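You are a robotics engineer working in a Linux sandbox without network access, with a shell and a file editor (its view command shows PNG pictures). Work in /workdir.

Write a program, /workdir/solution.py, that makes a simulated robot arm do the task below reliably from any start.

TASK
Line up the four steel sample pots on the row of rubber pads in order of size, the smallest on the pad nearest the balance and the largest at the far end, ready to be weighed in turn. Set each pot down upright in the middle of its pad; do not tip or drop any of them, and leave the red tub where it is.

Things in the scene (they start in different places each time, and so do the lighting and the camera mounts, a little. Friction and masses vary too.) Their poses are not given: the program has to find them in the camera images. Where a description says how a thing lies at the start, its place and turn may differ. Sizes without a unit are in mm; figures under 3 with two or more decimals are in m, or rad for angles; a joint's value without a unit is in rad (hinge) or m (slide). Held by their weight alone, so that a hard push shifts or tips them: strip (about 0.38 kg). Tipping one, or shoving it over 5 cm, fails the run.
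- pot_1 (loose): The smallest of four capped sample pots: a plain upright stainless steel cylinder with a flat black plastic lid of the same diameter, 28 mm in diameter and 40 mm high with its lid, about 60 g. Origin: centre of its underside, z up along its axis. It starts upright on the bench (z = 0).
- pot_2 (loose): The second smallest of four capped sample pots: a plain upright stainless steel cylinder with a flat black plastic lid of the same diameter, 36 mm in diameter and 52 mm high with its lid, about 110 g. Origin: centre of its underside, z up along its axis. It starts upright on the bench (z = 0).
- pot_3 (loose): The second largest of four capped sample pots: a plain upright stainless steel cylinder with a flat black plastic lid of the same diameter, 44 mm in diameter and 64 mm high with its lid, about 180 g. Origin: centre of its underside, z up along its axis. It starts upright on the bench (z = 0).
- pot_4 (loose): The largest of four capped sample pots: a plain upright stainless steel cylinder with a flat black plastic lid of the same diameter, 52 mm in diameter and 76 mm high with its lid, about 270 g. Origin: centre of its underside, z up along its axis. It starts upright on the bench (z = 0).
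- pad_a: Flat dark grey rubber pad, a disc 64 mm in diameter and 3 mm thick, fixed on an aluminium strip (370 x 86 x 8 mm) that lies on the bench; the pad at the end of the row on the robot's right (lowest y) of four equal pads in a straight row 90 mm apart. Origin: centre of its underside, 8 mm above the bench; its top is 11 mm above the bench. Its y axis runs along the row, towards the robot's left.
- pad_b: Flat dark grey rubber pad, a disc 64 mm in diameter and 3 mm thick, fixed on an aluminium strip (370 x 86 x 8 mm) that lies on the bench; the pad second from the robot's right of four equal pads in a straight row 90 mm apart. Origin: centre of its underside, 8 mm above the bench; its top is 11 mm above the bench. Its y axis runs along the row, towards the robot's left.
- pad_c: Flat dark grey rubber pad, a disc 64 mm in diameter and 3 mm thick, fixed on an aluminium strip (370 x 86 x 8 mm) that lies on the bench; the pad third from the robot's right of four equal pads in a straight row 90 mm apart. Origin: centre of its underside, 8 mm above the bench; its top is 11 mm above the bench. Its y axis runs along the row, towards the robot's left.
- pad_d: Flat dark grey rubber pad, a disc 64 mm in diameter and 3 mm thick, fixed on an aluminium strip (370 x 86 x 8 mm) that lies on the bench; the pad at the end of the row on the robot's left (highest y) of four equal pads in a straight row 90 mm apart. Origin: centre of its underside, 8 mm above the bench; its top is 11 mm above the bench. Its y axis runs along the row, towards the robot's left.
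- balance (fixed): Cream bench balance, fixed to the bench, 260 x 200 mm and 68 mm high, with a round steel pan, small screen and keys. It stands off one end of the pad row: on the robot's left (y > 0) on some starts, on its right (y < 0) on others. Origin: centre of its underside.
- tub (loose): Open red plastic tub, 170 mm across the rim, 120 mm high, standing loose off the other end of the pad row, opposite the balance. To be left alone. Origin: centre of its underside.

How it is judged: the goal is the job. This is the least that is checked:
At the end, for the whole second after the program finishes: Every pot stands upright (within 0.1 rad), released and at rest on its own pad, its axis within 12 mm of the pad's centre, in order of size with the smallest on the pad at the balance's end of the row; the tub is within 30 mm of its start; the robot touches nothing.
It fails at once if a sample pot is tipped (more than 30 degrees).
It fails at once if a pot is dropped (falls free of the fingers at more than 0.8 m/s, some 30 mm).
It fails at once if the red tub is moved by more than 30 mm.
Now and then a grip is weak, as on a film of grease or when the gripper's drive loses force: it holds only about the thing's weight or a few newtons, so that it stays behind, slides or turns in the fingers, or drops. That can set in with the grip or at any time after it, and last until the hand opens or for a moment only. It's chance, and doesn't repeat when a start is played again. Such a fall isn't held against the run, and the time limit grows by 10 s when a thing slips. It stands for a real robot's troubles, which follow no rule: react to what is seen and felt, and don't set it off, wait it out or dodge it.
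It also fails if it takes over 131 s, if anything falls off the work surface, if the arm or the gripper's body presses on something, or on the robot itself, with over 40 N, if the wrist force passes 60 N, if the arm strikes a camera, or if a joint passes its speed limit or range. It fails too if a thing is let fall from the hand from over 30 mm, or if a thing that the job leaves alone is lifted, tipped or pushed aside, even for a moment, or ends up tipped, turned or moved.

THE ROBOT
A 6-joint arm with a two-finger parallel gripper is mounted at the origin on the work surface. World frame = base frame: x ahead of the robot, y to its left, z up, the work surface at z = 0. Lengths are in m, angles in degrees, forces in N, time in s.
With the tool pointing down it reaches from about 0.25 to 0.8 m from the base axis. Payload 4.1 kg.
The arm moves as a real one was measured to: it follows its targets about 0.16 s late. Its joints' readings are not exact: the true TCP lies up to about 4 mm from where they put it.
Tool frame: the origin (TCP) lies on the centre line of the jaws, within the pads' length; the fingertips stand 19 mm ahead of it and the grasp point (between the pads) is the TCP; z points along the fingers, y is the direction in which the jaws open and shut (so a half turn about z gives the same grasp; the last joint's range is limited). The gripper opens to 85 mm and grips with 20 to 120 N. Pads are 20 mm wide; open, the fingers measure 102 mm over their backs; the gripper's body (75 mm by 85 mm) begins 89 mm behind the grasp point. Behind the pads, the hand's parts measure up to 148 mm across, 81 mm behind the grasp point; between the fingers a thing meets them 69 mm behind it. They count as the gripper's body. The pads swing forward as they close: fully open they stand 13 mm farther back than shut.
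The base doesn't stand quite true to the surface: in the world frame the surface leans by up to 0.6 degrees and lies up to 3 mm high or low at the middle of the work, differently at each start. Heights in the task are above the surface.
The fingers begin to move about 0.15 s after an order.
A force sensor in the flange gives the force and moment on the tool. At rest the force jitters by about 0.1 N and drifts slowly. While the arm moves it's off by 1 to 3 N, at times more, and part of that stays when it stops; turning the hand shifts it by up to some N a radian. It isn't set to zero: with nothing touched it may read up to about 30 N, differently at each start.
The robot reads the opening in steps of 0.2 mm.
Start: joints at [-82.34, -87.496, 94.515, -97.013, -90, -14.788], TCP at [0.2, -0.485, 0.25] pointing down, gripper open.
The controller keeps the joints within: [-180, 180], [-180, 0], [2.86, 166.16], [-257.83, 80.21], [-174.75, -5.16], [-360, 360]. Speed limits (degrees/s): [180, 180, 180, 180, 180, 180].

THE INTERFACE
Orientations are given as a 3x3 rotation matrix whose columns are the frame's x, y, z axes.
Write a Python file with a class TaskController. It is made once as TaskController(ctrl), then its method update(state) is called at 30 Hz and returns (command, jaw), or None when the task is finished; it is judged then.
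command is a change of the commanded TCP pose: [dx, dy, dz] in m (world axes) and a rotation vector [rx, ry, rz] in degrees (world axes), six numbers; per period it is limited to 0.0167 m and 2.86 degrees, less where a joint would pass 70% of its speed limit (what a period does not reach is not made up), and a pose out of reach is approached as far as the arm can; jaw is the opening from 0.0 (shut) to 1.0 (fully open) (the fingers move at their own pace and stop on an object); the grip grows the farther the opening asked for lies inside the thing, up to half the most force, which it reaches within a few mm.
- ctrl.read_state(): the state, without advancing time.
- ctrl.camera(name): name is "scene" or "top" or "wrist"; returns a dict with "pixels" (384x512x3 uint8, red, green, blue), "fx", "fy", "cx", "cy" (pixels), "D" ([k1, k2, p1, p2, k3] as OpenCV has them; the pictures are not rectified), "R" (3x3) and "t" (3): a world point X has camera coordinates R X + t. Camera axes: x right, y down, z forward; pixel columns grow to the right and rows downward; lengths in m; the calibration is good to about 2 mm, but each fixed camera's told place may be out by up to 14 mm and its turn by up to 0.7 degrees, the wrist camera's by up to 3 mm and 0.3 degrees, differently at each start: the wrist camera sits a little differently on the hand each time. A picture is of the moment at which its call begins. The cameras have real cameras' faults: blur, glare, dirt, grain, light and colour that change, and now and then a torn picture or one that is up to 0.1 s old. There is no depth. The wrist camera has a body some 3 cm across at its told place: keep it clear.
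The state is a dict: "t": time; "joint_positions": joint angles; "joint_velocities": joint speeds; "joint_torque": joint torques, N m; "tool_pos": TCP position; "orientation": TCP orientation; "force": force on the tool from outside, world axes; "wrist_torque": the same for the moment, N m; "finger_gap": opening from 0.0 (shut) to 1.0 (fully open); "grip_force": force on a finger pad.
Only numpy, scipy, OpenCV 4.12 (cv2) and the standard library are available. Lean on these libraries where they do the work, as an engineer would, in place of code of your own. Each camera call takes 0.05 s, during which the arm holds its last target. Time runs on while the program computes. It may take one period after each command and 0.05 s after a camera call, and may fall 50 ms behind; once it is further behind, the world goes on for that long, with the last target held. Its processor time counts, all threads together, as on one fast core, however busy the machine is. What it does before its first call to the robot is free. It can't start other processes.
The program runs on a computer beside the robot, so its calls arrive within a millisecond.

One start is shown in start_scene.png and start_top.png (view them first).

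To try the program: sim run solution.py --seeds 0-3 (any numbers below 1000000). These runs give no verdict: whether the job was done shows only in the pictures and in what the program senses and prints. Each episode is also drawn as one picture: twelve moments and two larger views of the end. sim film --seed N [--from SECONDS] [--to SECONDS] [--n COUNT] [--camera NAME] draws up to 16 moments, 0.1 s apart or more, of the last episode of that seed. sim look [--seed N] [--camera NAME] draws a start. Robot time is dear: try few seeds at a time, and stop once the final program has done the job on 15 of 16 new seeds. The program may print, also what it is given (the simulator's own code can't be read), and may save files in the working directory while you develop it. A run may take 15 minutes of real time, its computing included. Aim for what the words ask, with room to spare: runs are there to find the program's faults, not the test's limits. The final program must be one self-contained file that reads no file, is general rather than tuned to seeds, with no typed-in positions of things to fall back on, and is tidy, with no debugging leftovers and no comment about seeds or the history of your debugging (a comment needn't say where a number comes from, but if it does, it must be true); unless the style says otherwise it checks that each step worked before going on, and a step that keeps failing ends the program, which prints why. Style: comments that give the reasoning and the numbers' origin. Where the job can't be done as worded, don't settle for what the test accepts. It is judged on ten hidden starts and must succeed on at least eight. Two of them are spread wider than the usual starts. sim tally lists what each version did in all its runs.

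View /workdir/start_scene.png

View /workdir/start_top.png

```bash
cd /workdir; ls -la; sim --help; sim run --help; sim look --help; sim film --help; nproc; python3 -c "import cv2,scipy,numpy;print(cv2.__version__,scipy.__version__,numpy.__version__)"
```

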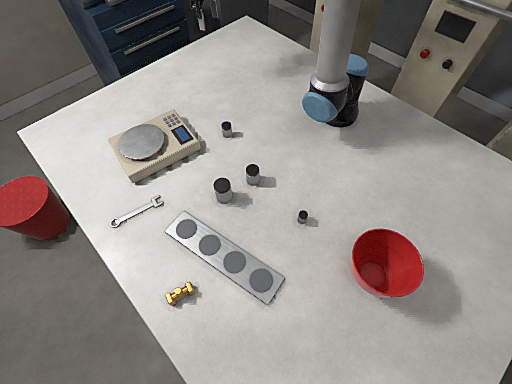

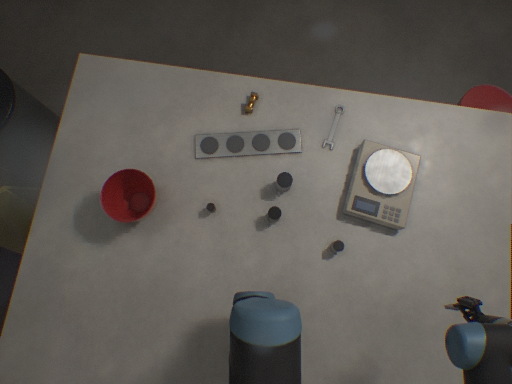

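```text
total 560
drwxr-xr-x  3 agent agent   4096 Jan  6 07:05 .
drwxr-xr-x 23 root  root    4096 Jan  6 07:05 ..
drwxr-xr-x  2 agent agent   4096 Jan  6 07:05 pics
-rw-r--r--  1 agent agent 315615 Jan  1  1970 start_scene.png
-rw-r--r--  1 agent agent 239394 Jan  1  1970 start_top.png
usage: sim [-h] {run,look,film,tally} ...

positional arguments:
  {run,look,film,tally}

options:
  -h, --help            show this help message and exit
usage: sim run [-h] [--seeds SEEDS] [--film] program

positional arguments:
  program

options:
  -h, --help     show this help message and exit
  --seeds SEEDS
  --film
usage: sim look [-h] [--seed SEED] [--camera CAMERA]

options:
  -h, --help       show this help message and exit
  --seed SEED
  --camera CAMERA
usage: sim film [-h] [--seed SEED] [--from START] [--to STOP] [--n N]
                [--camera CAMERA]

options:
  -h, --help       show this help message and exit
  --seed SEED
  --from START
  --to STOP
  --n N
  --camera CAMERA
4
4.12.0 1.16.1 2.3.5
```

```bash
cd /workdir; for s in 1 2 3 4 5 6; do sim look --seed $s --camera top; done; sim look --seed 1 --camera wrist; sim look --seed 1; ls pics; sim tally
```

```text
picture: /workdir/pics/look_1.png
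picture: /workdir/pics/look_2.png
picture: /workdir/pics/look_3.png
picture: /workdir/pics/look_4.png
picture: /workdir/pics/look_5.png
picture: /workdir/pics/look_6.png
picture: /workdir/pics/look_7.png
picture: /workdir/pics/look_8.png
look_1.png
look_2.png
look_3.png
look_4.png
look_5.png
look_6.png
look_7.png
look_8.png
no runs yet
```

```bash
cd /workdir; python3 -c "
import cv2,numpy as np
im=[cv2.imread(f'pics/look_{i}.png') for i in range(1,9)]
print([i.shape for i in im])
im=[cv2.resize(i,(512,384)) for i in im]
cv2.imwrite('m.png',np.vstack([np.hstack(im[:3]),np.hstack(im[3:6]),np.hstack(im[6:]+[im[0]*0])]))"
```

View /workdir/m.png

```text
[(384, 512, 3), (384, 512, 3), (384, 512, 3), (384, 512, 3), (384, 512, 3), (384, 512, 3), (384, 512, 3), (384, 512, 3)]
```

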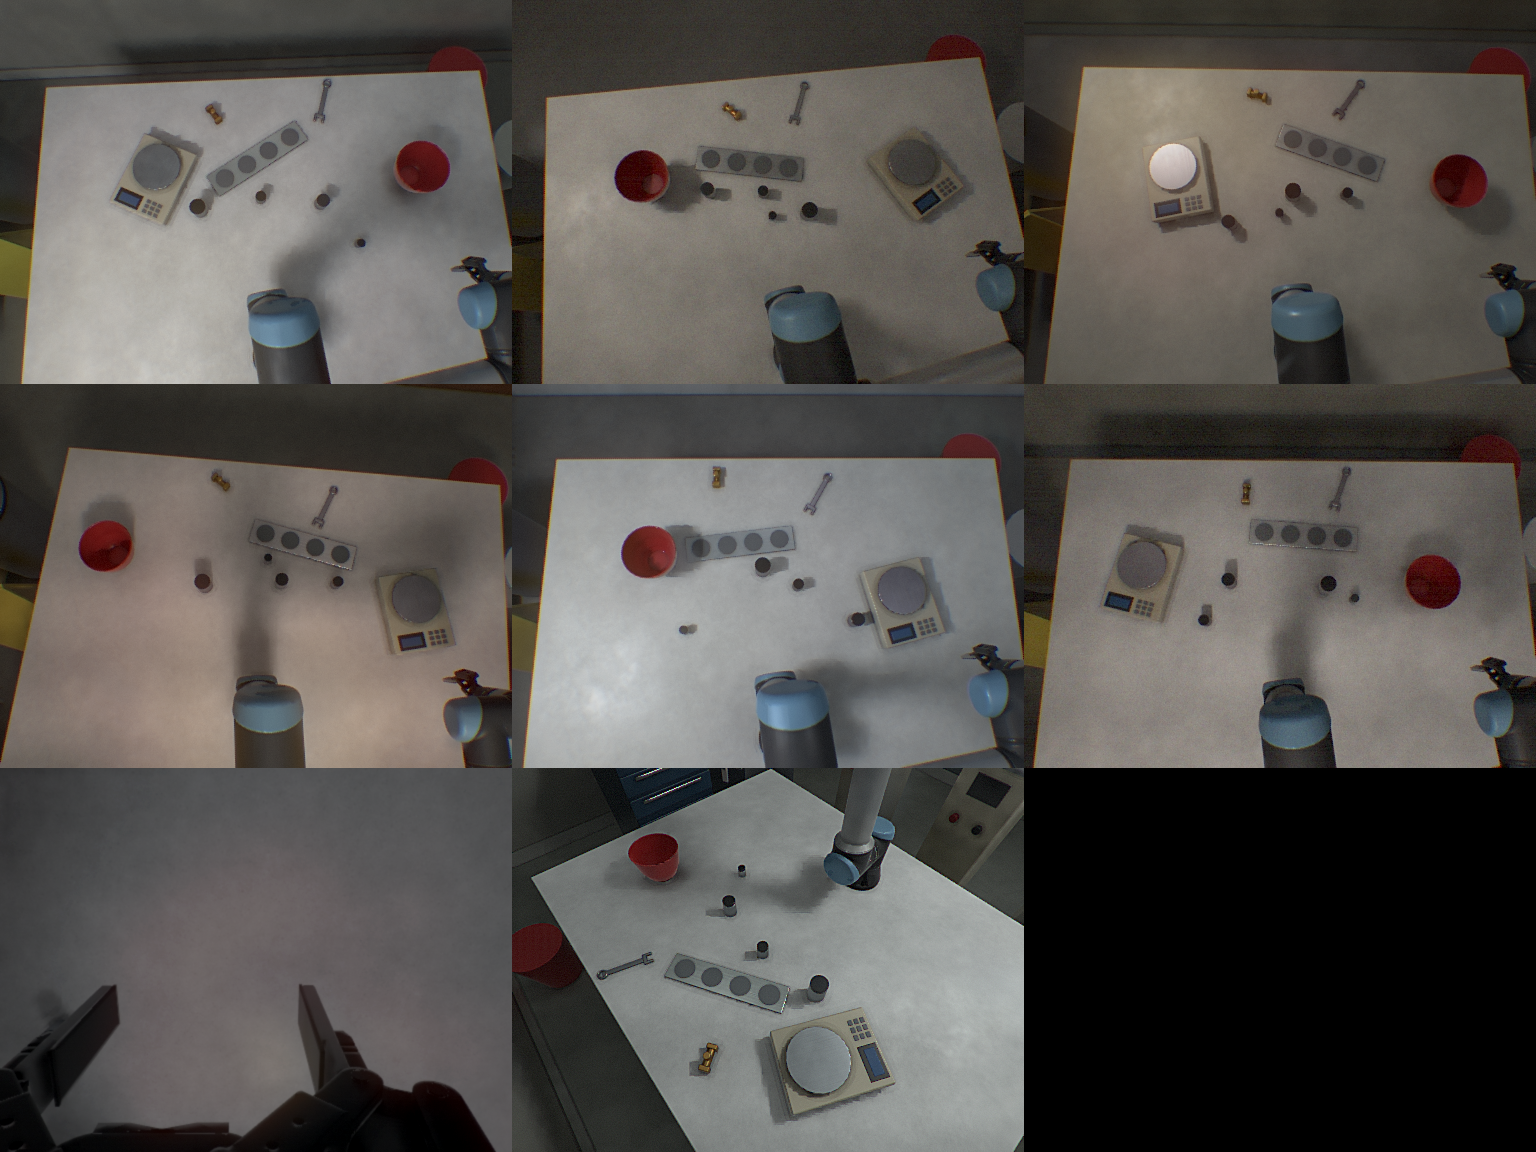

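```bash
cd /workdir; mkdir -p dev data; cat > dev/probe.py <<'E'
import numpy as np, pickle
np.set_printoptions(precision=4,suppress=True)
class TaskController:
    def __init__(s,ctrl):
        s.c=ctrl
        st=ctrl.read_state(); print(st)
        for n in ('scene','top','wrist'):
            c=ctrl.camera(n); print(n,{k:v for k,v in c.items() if k!='pixels'})
            R=np.array(c['R']);t=np.array(c['t']);C=-R.T@t;print('C',C)
        O=np.array(st['orientation']); print('in tool',O.T@(C-st['tool_pos']),O.T@R.T)
        s.n=0
    def update(s,st):
        s.n+=1
        if s.n>25: return None
        print(round(st['t'],3),st['finger_gap'],st['grip_force'],st['tool_pos'])
        return [0,0,0.005 if s.n<8 else 0,0,0,0],0.0
E
sim run dev/probe.py --seeds 1
```

```text
seed 1: ran (2.28 s)
  peaks (forces smoothed over 0.04 s; joint_speed as a share of its limit): {'wrist_N': 1.07, 'joint_speed': 0.11}
  printed:
    {'t': 0.0, 'joint_positions': array([-82.3395, -87.4962,  94.5153, -97.0132, -90.0002, -14.7878]), 'joint_velocities': array([-0.0096,  0.0241, -0.0608, -0.0425,  0.1145,  0.0745]), 'joint_torque': array([  0.2148, -24.9182, -22.9736,  -2.5399,   0.0295,   0.011 ]), 'tool_pos': array([ 0.2005, -0.4852,  0.2502]), 'orientation': array([[ 0.3818, -0.9242, -0.    ],
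           [-0.9242, -0.3818,  0.0001],
           [-0.0001, -0.    , -1.    ]]), 'force': array([ 1.1542, -7.9718, -3.5365]), 'wrist_torque': array([0.0238, 0.0035, 0.0074]), 'grip_force': 0.0, 'finger_gap': 1.0003981264637}
    scene {'fx': 293.384, 'fy': 293.432, 'cx': 256.524, 'cy': 185.292, 'D': array([-0.0328,  0.0366, -0.0002,  0.    , -0.0126]), 'R': array([[-0.7612,  0.6484,  0.0113],
           [ 0.5512,  0.6561, -0.5155],
           [-0.3417, -0.3862, -0.8568]]), 't': array([ 0.3477, -0.2969,  1.102 ])}
    C [0.8048 0.3949 0.7872]
    top {'fx': 369.616, 'fy': 369.728, 'cx': 258.42266666666666, 'cy': 193.20133333333334, 'D': array([ 0.0059, -0.0444, -0.0001, -0.0001,  0.03  ]), 'R': array([[-0.0402, -0.9991, -0.0125],
           [-0.9799,  0.0419, -0.1951],
           [ 0.1955,  0.0044, -0.9807]]), 't': array([0.0724, 0.4923, 1.1601])}
    C [0.2585 0.0466 1.2346]
    wrist {'fx': 394.952, 'fy': 394.952, 'cx': 253.036, 'cy': 173.66, 'D': array([0., 0., 0., 0., 0.]), 'R': array([[-0.924 , -0.3824,  0.0005],
           [-0.3705,  0.8956,  0.2461],
           [-0.0946,  0.2272, -0.9692]]), 't': array([-0.0201,  0.475 ,  0.5543])}
    C [ 0.2099 -0.5591  0.4204]
    in tool [ 0.0718  0.0195 -0.1702] [[ 0.0006 -0.9693 -0.246 ]
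     [ 1.      0.0004  0.0007]
     [-0.0006 -0.246   0.9693]]
    0.15 1.0003981264637 0.0 [ 0.2005 -0.4852  0.2502]
    0.183 1.0003981264637 0.0 [ 0.2005 -0.4852  0.2502]
    0.217 1.0003981264637 0.0 [ 0.2005 -0.4851  0.2504]
    0.25 1.0003981264637 0.0 [ 0.2004 -0.485   0.2514]
    0.283 1.0003981264637 0.0 [ 0.2004 -0.485   0.2535]
    0.317 0.9840983606557377 0.0 [ 0.2004 -0.4851  0.2565]
    0.35 0.9311241217798595 0.0 [ 0.2005 -0.4851  0.2602]
    0.383 0.8720374707259952 0.0 [ 0.2005 -0.4852  0.2644]
    0.417 0.8129508196721311 0.0 [ 0.2005 -0.4853  0.2688]
    0.45 0.7559016393442622 0.0 [ 0.2005 -0.4854  0.2733]
    0.483 0.6968149882903981 0.0 [ 0.2005 -0.4855  0.277 ]
    0.517 0.637728337236534 0.0 [ 0.2005 -0.4855  0.2798]
    0.55 0.5786416861826698 0.0 [ 0.2005 -0.4855  0.2816]
    0.583 0.5215925058548009 0.0 [ 0.2005 -0.4854  0.2828]
    0.617 0.46250585480093676 0.0 [ 0.2005 -0.4854  0.2837]
    0.65 0.40341920374707263 0.0 [ 0.2005 -0.4853  0.2842]
    0.683 0.34433255269320845 0.0 [ 0.2005 -0.4853  0.2845]
    0.717 0.2872833723653396 0.0 [ 0.2005 -0.4853  0.2847]
    0.75 0.2281967213114754 0.0 [ 0.2005 -0.4852  0.2849]
    0.783 0.16911007025761124 0.0 [ 0.2005 -0.4852  0.285 ]
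    0.817 0.11206088992974239 0.0 [ 0.2005 -0.4852  0.285 ]
    0.85 0.052974238875878224 0.0 [ 0.2005 -0.4852  0.2851]
    0.883 0.008149882903981264 0.0 [ 0.2005 -0.4852  0.2851]
    0.917 0.0 0.0 [ 0.2005 -0.4852  0.2851]
    0.95 0.0 0.0 [ 0.2005 -0.4852  0.2851]
seed 1 drawn, picture: /workdir/pics/film_1_1.png
1 run
```

```bash
cd /workdir; cat > dev/collect.py <<'E'
import numpy as np, pickle, time
from scipy.spatial.transform import Rotation as Ro
def down(y):
    c,s=np.cos(y),np.sin(y); return np.array([[c,s,0],[s,-c,0],[0,0,-1.]])
class TaskController:
    def __init__(s,ctrl):
        s.c=ctrl; s.st=ctrl.read_state(); s.p=np.array(s.st['tool_pos']); s.R=np.array(s.st['orientation']); s.g=s.run(); s.jaw=1.0; s.d=[]
    def update(s,st):
        s.st=st; return next(s.g,None)
    def move(s,p,yaw):
        d=np.array(p)-s.p; r=Ro.from_matrix(down(yaw)@s.R.T).as_rotvec(degrees=True)
        n=int(max(np.linalg.norm(d)/0.012,np.linalg.norm(r)/2.5)*1.57)+2
        u=(1-np.cos(np.linspace(0,np.pi,n+1)))/2
        for k in np.diff(u): yield list(d*k)+list(r*k),s.jaw
        s.p=np.array(p);s.R=down(yaw)
        for i in range(12): yield [0]*6,s.jaw
    def snap(s,n):
        s.d.append((n,s.c.camera(n),s.c.read_state()))
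    def run(s):
        for n in ('top','scene','top','scene'): s.snap(n)
        for i,p in enumerate([(0.42,-0.2,0.33),(0.62,-0.15,0.33),(0.62,0.15,0.33),(0.42,0.2,0.33),(0.45,0,0.15)]):
            s.jaw=0.0 if i<4 else 1.0
            yield from s.move(p,0); s.snap('wrist'); s.snap('wrist'); print(s.st['t'],s.st['tool_pos']-p)
        key=int(abs(s.d[0][1]['t'][0])*1e6)
        pickle.dump(s.d,open(f'/workdir/data/c_{key}.pkl','wb')); print(key)
E
sim run dev/collect.py --seeds 1-6; ls -la data
```

```text
seed 1: ran (10.13 s)
  peaks (forces smoothed over 0.04 s; joint_speed as a share of its limit): {'wrist_N': 1.25, 'joint_speed': 0.25}
  printed:
    2.2667 [-3.98562277e-05 -5.02906740e-05 -1.65722838e-05]
    3.7 [-1.15338207e-04 -3.08450595e-05 -3.27951271e-05]
    5.5667 [-5.37735603e-07 -7.66975812e-05 -4.33483514e-06]
    7.0 [ 1.12361796e-04 -1.79014792e-05  3.83859400e-05]
    8.7333 [-1.65992189e-05  6.34523904e-05  5.51789128e-05]
    72385
seed 2: ran (10.13 s)
  peaks (forces smoothed over 0.04 s; joint_speed as a share of its limit): {'wrist_N': 1.25, 'joint_speed': 0.25}
  printed:
    2.2667 [-3.98562277e-05 -5.02906740e-05 -1.65722838e-05]
    3.7 [-1.15338207e-04 -3.08450595e-05 -3.27951271e-05]
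    5.5667 [-6.26696061e-07 -7.32244083e-05 -4.33482705e-06]
    7.0 [ 1.11327451e-04 -2.34693606e-05  3.71856979e-05]
    8.7333 [-1.65992189e-05  6.34523904e-05  5.51789128e-05]
    86773
seed 3: ran (10.13 s)
  peaks (forces smoothed over 0.04 s; joint_speed as a share of its limit): {'wrist_N': 1.25, 'joint_speed': 0.25}
  printed:
    2.2667 [-3.98562277e-05 -5.02906740e-05 -1.65722838e-05]
    3.7 [-1.16846747e-04 -3.39747801e-05 -3.27951351e-05]
    5.5667 [-4.01091128e-06 -7.67865417e-05 -5.53482705e-06]
    7.0 [ 1.12361796e-04 -1.79014792e-05  3.83859400e-05]
    8.7333 [-1.65992189e-05  6.34523904e-05  5.51789128e-05]
    37931
seed 4: ran (10.13 s)
  peaks (forces smoothed over 0.04 s; joint_speed as a share of its limit): {'wrist_N': 1.26, 'joint_speed': 0.25}
  printed:
    2.2667 [-3.98562277e-05 -5.02906740e-05 -1.65722838e-05]
    3.7 [-1.13537881e-04 -2.34064328e-05 -3.27951271e-05]
    5.5667 [-4.01091128e-06 -7.67865417e-05 -5.53482705e-06]
    7.0 [ 1.12361796e-04 -1.79014792e-05  3.83859400e-05]
    8.7333 [-1.99161136e-05  6.44865435e-05  5.39790876e-05]
    11130
seed 5: ran (10.13 s)
  peaks (forces smoothed over 0.04 s; joint_speed as a share of its limit): {'wrist_N': 1.26, 'joint_speed': 0.25}
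  printed:
    2.2667 [-3.98562277e-05 -5.02906740e-05 -1.65722838e-05]
    3.7 [-1.13537881e-04 -2.34064328e-05 -3.27951271e-05]
    5.5667 [-7.90235745e-06 -6.59247652e-05  1.94874733e-06]
    7.0 [ 1.09330295e-04 -1.83663083e-05  3.24993641e-05]
    8.7333 [-1.65992189e-05  6.34523904e-05  5.51789128e-05]
    41507
seed 6: ran (10.13 s)
  peaks (forces smoothed over 0.04 s; joint_speed as a share of its limit): {'wrist_N': 1.25, 'joint_speed': 0.25}
  printed:
    2.2667 [-3.36996196e-05 -4.86584292e-05 -1.60313888e-05]
    3.7 [-1.06632035e-04 -2.67349812e-05 -2.85583252e-05]
    5.5667 [ 1.76361496e-06 -6.56770688e-05 -1.29896322e-06]
    7.0 [ 1.16742827e-04 -2.26390712e-05  3.30391028e-05]
    8.7333 [-1.17465596e-05  6.73390284e-05  5.55842900e-05]
    19576
seed 1 drawn, picture: /workdir/pics/film_7_1.png
seed 2 drawn, picture: /workdir/pics/film_7_2.png
seed 3 drawn, picture: /workdir/pics/film_7_3.png
seed 4 drawn, picture: /workdir/pics/film_7_4.png
seed 5 drawn, picture: /workdir/pics/film_7_5.png
seed 6 drawn, picture: /workdir/pics/film_7_6.png
6 run
total 48488
drwxr-xr-x 2 agent agent    4096 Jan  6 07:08 .
drwxr-xr-x 5 agent agent    4096 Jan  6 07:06 ..
-rw-r--r-- 1 agent agent 8270288 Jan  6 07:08 c_11130.pkl
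-rw-r--r-- 1 agent agent 8270288 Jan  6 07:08 c_19576.pkl
-rw-r--r-- 1 agent agent 8270288 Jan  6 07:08 c_37931.pkl
-rw-r--r-- 1 agent agent 8270288 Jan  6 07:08 c_41507.pkl
-rw-r--r-- 1 agent agent 8270288 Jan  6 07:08 c_72385.pkl
-rw-r--r-- 1 agent agent 8270288 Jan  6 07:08 c_86773.pkl
```

```bash
cd /workdir/data; i=1; for k in 72385 86773 37931 11130 41507 19576; do mv c_$k.pkl s$i.pkl; i=$((i+1)); done; cd ..; python3 -c "
import cv2,numpy as np,pickle
for n,ss in enumerate([(1,2,3),(4,5,6)]):
  rows=[]
  for s in ss:
    d=pickle.load(open(f'data/s{s}.pkl','rb'))
    rows.append(np.hstack([d[i][1]['pixels'][...,::-1] for i in (4,6,10,12)]))
  cv2.imwrite(f'm{n}.png',np.vstack(rows))
"
```

View /workdir/m0.png

View /workdir/m1.png

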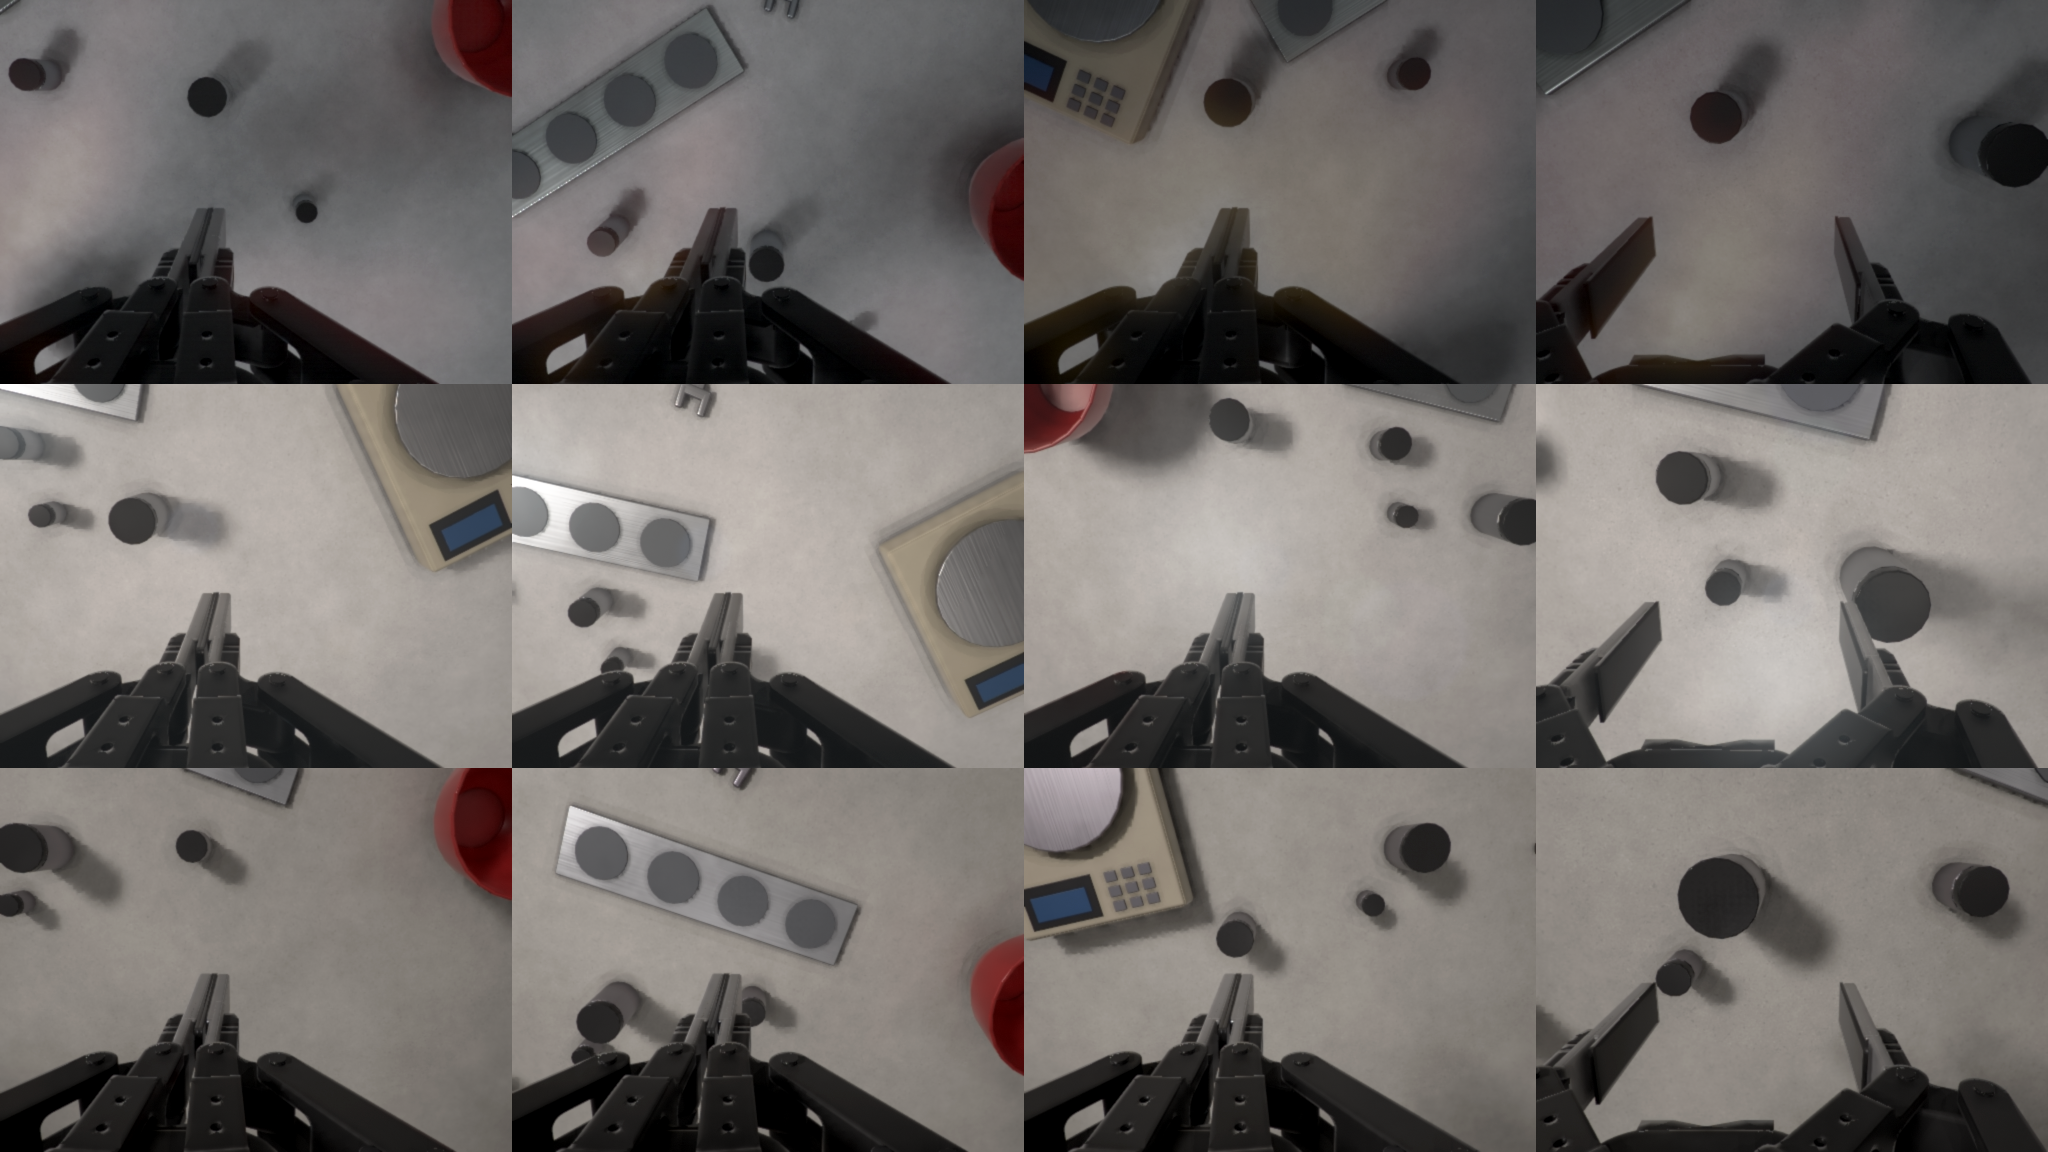

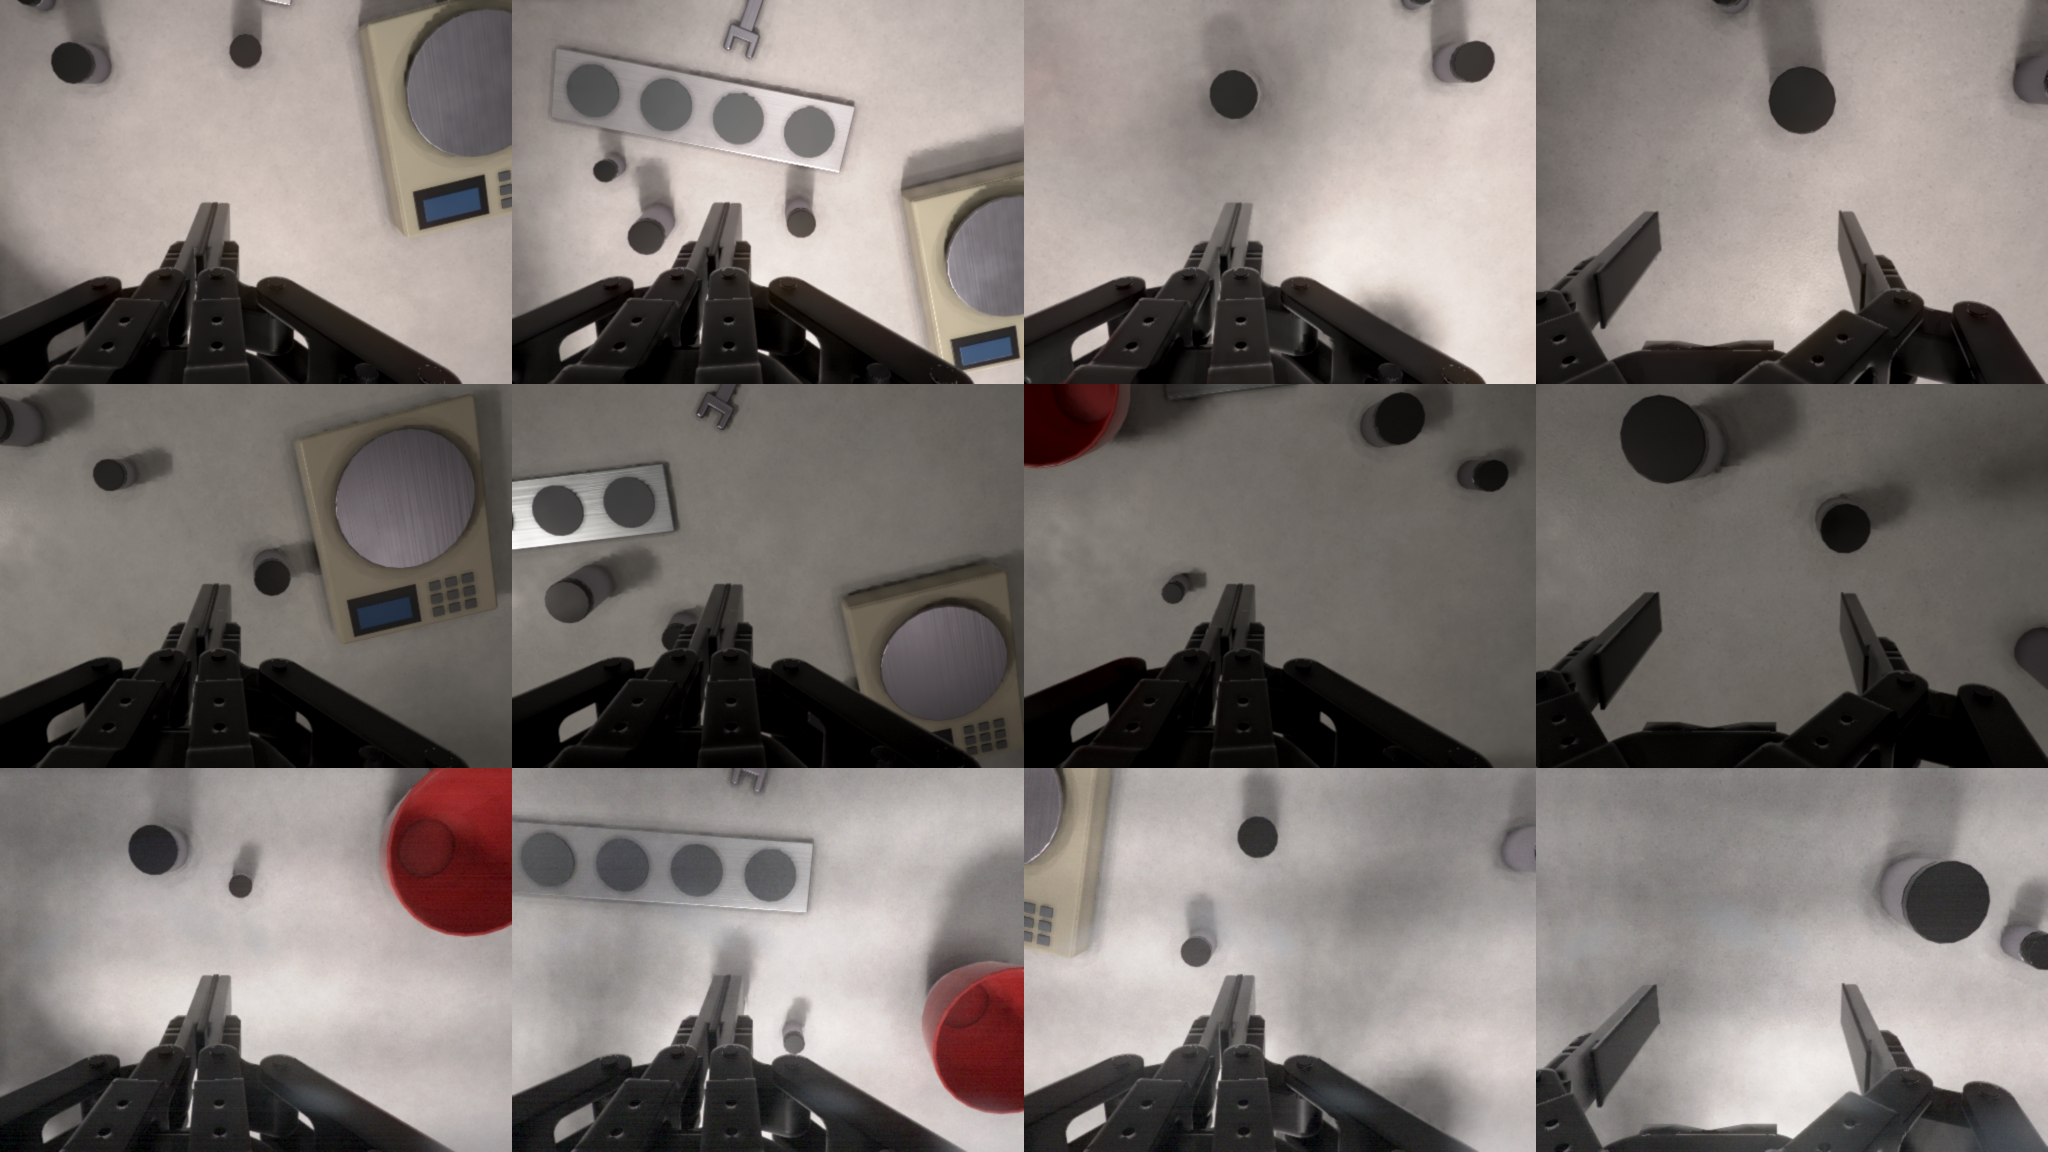

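```bash
cd /workdir; cat > dev/vis.py <<'E'
import cv2, numpy as np
from scipy import ndimage
from scipy.optimize import least_squares
POT_R=np.array([.014,.018,.022,.026]); POT_H=np.array([.04,.052,.064,.076])
class Grid:
    def __init__(s,lo,hi,step):
        s.lo=np.array(lo,float); s.step=step; s.size=tuple(int(v) for v in np.round((np.array(hi)-s.lo)/step)+1)
    def xy(s,row,col): return s.lo+s.step*np.array([col,row])
class View:
    def __init__(s,c):
        s.rgb=c['pixels']; s.K=np.array([[c['fx'],0,c['cx']],[0,c['fy'],c['cy']],[0,0,1]]); s.D=np.array(c['D'],float); s.R=np.array(c['R']); s.t=np.array(c['t'])
        s.eye=-s.R.T@s.t
        s.log=np.log(cv2.GaussianBlur(s.rgb.astype(np.float32).mean(2),(0,0),0.7)+12)
    def plan(s,img,g,z):
        H=np.column_stack([s.R[:,0]*g.step,s.R[:,1]*g.step,s.R@[*g.lo,z]+s.t])
        u,v=cv2.initUndistortRectifyMap(s.K,s.D,np.linalg.inv(H),np.eye(3),g.size,cv2.CV_32FC1)
        return cv2.remap(img,u,v,cv2.INTER_LINEAR,borderMode=cv2.BORDER_REPLICATE),(u>2)&(v>2)&(u<509)&(v<381)
    def rings(s,g,z,r):
        p,ok=s.plan(s.log,g,z)
        gx,gy=cv2.Sobel(p,-1,1,0)/8,cv2.Sobel(p,-1,0,1)/8
        w=ok/(np.hypot(gx,gy)+0.03)
        n=int(r/g.step)+3; y,x=np.mgrid[-n:n+1,-n:n+1]; d=np.hypot(x,y)+1e-9
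        k=np.exp(-.5*((d-r/g.step)/.6)**2); k/=k.sum()
        f=lambda a,k: cv2.filter2D(a.astype(np.float32),-1,k,borderType=cv2.BORDER_CONSTANT)
        return f(gx*w,k*x/d)+f(gy*w,k*y/d)
E
cat > dev/t1.py <<'E'
import sys,pickle,time; sys.path.insert(0,'dev')
from vis import *
g=Grid((.15,-.65),(.9,.65),.002)
rows=[]
for s in range(1,7):
    d=pickle.load(open(f'data/s{s}.pkl','rb'))
    print('seed',s)
    for name,idx in (('top',[0]),('wr',[4,6,8,10])):
      for k in range(4):
        t=time.time()
        S=np.max([View(d[i][1]).rings(g,POT_H[k],POT_R[k]) for i in idx],0)
        pk=np.argwhere((S==ndimage.maximum_filter(S,15))&(S>.2)); pk=sorted(pk,key=lambda p:-S[tuple(p)])[:4]
        print(name,k,' '.join(f'({g.xy(*p)[0]:.3f},{g.xy(*p)[1]:.3f}):{S[tuple(p)]:.2f}' for p in pk),round(time.time()-t,2))
    S=View(d[0][1]).rings(g,.011,.032)
    pk=np.argwhere((S==ndimage.maximum_filter(S,15))&(S>.1)); pk=sorted(pk,key=lambda p:-S[tuple(p)])[:6]
    print('pad',' '.join(f'({g.xy(*p)[0]:.3f},{g.xy(*p)[1]:.3f}):{S[tuple(p)]:.2f}' for p in pk))
    v=View(d[0][1]); p,_=v.plan(v.rgb,g,.055); l=np.log(p.astype(np.float32)+10)
    ye=(l[...,0]+l[...,1])/2-l[...,2]; ye-=np.median(ye); re=l[...,0]-l[...,1]
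    rows.append(np.vstack([p[...,::-1],np.dstack([np.clip(ye*400+80,0,255)]*3).astype(np.uint8)]))
cv2.imwrite('m.png',np.hstack(rows))
E
python3 dev/t1.py
```

View /workdir/m.png

```text
seed 1
top 0 (0.322,-0.268):0.83 (0.488,0.046):0.76 (0.804,0.210):0.65 (0.882,-0.204):0.61 0.04
top 1 (0.486,0.046):0.81 (0.464,-0.156):0.75 (0.320,-0.262):0.69 (0.206,-0.620):0.62 0.03
top 2 (0.462,-0.154):0.81 (0.458,0.250):0.79 (0.478,0.046):0.71 (0.758,0.180):0.62 0.03
top 3 (0.456,0.250):0.82 (0.454,-0.146):0.67 (0.236,-0.592):0.63 (0.632,0.014):0.58 0.03
wr 0 (0.326,-0.286):0.89 (0.244,-0.136):0.66 (0.254,-0.182):0.65 (0.338,-0.156):0.64 0.12
wr 1 (0.492,0.030):0.87 (0.338,-0.280):0.71 (0.392,-0.162):0.66 (0.512,0.008):0.60 0.12
wr 2 (0.468,-0.172):0.88 (0.492,0.040):0.71 (0.466,0.234):0.62 (0.496,0.022):0.62 0.12
wr 3 (0.462,0.234):0.86 (0.664,0.014):0.73 (0.624,0.080):0.70 (0.706,-0.052):0.68 0.12
pad (0.652,0.012):0.71 (0.698,-0.064):0.69 (0.606,0.088):0.69 (0.462,0.252):0.65 (0.560,0.166):0.64 (0.236,-0.630):0.53
seed 2
top 0 (0.442,0.034):0.86 (0.530,0.056):0.82 (0.198,-0.024):0.70 (0.798,0.108):0.57 0.04
top 1 (0.528,0.056):0.85 (0.554,0.238):0.72 (0.440,0.034):0.68 (0.832,0.144):0.61 0.04
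top 2 (0.444,-0.088):0.81 (0.552,0.238):0.80 (0.518,0.052):0.70 (0.828,0.144):0.58 0.04
top 3 (0.442,-0.086):0.86 (0.256,-0.622):0.61 (0.514,0.046):0.58 (0.420,-0.446):0.52 0.04
wr 0 (0.426,0.028):0.85 (0.266,-0.190):0.67 (0.452,0.160):0.65 (0.266,0.210):0.65 0.12
wr 1 (0.506,0.052):0.88 (0.430,0.038):0.68 (0.262,-0.190):0.60 (0.462,0.160):0.59 0.13
wr 2 (0.532,0.230):0.85 (0.504,0.060):0.71 (0.450,0.034):0.64 (0.428,0.006):0.55 0.12
wr 3 (0.426,-0.090):0.87 (0.618,0.014):0.75 (0.652,0.206):0.72 (0.602,-0.020):0.65 0.12
pad (0.668,0.224):0.72 (0.446,-0.090):0.69 (0.648,0.136):0.68 (0.606,-0.040):0.61 (0.628,0.048):0.61 (0.558,0.234):0.48
seed 3
top 0 (0.426,0.060):0.81 (0.496,-0.164):0.79 (0.188,-0.034):0.69 (0.482,-0.502):0.61 0.03
top 1 (0.494,-0.162):0.83 (0.392,0.222):0.70 (0.876,-0.210):0.67 (0.422,0.058):0.65 0.03
top 2 (0.390,0.222):0.79 (0.494,0.016):0.75 (0.488,-0.156):0.70 (0.760,-0.132):0.59 0.03
top 3 (0.492,0.016):0.83 (0.384,0.214):0.59 (0.480,-0.160):0.58 (0.820,0.152):0.54 0.03
wr 0 (0.420,0.068):0.86 (0.424,0.046):0.67 (0.482,-0.162):0.65 (0.458,-0.138):0.63 0.11
wr 1 (0.488,-0.152):0.84 (0.424,0.074):0.68 (0.266,-0.188):0.62 (0.466,0.162):0.61 0.12
wr 2 (0.384,0.228):0.84 (0.484,-0.158):0.66 (0.478,-0.464):0.54 (0.482,0.018):0.53 0.11
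wr 3 (0.486,0.026):0.88 (0.630,-0.146):0.70 (0.678,0.000):0.69 (0.392,0.220):0.67 0.11
pad (0.686,0.020):0.68 (0.658,-0.066):0.64 (0.498,0.014):0.64 (0.600,-0.238):0.63 (0.628,-0.152):0.62 (0.492,-0.176):0.44
seed 4
top 0 (0.576,0.028):0.84 (0.514,-0.208):0.81 (0.838,-0.180):0.67 (0.846,0.236):0.65 0.03
top 1 (0.502,-0.022):0.84 (0.510,-0.204):0.84 (0.566,0.030):0.65 (0.578,0.502):0.63 0.03
top 2 (0.500,-0.022):0.85 (0.472,0.234):0.78 (0.504,-0.198):0.68 (0.570,0.496):0.58 0.03
top 3 (0.470,0.232):0.82 (0.612,-0.122):0.70 (0.596,-0.204):0.69 (0.236,-0.598):0.67 0.03
wr 0 (0.578,0.022):0.88 (0.266,0.210):0.69 (0.466,-0.140):0.68 (0.466,0.160):0.68 0.11
wr 1 (0.516,-0.212):0.88 (0.428,0.316):0.73 (0.228,0.366):0.69 (0.356,-0.176):0.67 0.12
wr 2 (0.502,-0.028):0.89 (0.338,0.084):0.66 (0.336,-0.216):0.62 (0.338,0.014):0.60 0.11
wr 3 (0.470,0.226):0.86 (0.676,0.052):0.79 (0.630,-0.218):0.78 (0.646,-0.140):0.76 0.11
pad (0.614,-0.218):0.79 (0.632,-0.130):0.78 (0.650,-0.044):0.77 (0.668,0.044):0.76 (0.474,0.236):0.67 (0.236,-0.632):0.51
seed 5
top 0 (0.474,-0.058):0.79 (0.334,0.310):0.77 (0.186,-0.024):0.66 (0.880,0.208):0.56 0.03
top 1 (0.472,-0.056):0.83 (0.356,-0.242):0.79 (0.334,0.302):0.60 (0.188,-0.020):0.57 0.03
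top 2 (0.534,0.056):0.80 (0.354,-0.238):0.79 (0.466,-0.054):0.72 (0.822,0.202):0.64 0.03
top 3 (0.532,0.056):0.83 (0.352,-0.228):0.66 (0.242,-0.612):0.58 (0.844,0.196):0.56 0.03
wr 0 (0.332,0.308):0.85 (0.270,0.208):0.74 (0.470,-0.142):0.74 (0.470,0.158):0.73 0.11
wr 1 (0.472,-0.058):0.89 (0.434,0.014):0.65 (0.234,-0.036):0.64 (0.434,0.314):0.64 0.11
wr 2 (0.358,-0.242):0.88 (0.480,-0.054):0.69 (0.616,0.260):0.65 (0.552,0.026):0.60 0.11
wr 3 (0.530,0.056):0.90 (0.636,0.052):0.85 (0.618,0.248):0.80 (0.646,-0.024):0.79 0.11
pad (0.638,-0.002):0.71 (0.628,0.088):0.69 (0.618,0.176):0.68 (0.610,0.266):0.68 (0.538,0.056):0.66 (0.350,-0.246):0.49
seed 6
top 0 (0.370,0.278):0.83 (0.448,-0.208):0.83 (0.790,0.156):0.65 (0.828,0.154):0.65 0.03
top 1 (0.368,0.276):0.85 (0.502,0.204):0.83 (0.446,-0.204):0.70 (0.824,0.154):0.62 0.03
top 2 (0.500,0.202):0.85 (0.490,-0.120):0.85 (0.368,0.268):0.73 (0.770,0.152):0.55 0.03
top 3 (0.488,-0.118):0.87 (0.492,0.196):0.74 (0.372,0.264):0.61 (0.236,-0.618):0.59 0.03
wr 0 (0.442,-0.204):0.86 (0.268,0.208):0.64 (0.468,0.158):0.64 (0.254,-0.192):0.62 0.11
wr 1 (0.366,0.276):0.87 (0.412,0.318):0.62 (0.212,-0.032):0.62 (0.412,0.018):0.60 0.11
wr 2 (0.496,0.202):0.89 (0.488,-0.110):0.56 (0.414,0.100):0.55 (0.376,0.270):0.55 0.11
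wr 3 (0.484,-0.114):0.89 (0.668,0.018):0.75 (0.674,0.096):0.74 (0.658,-0.174):0.73 0.11
pad (0.658,-0.176):0.74 (0.664,-0.088):0.72 (0.668,0.002):0.71 (0.674,0.092):0.71 (0.508,0.202):0.56 (0.490,-0.120):0.53
```

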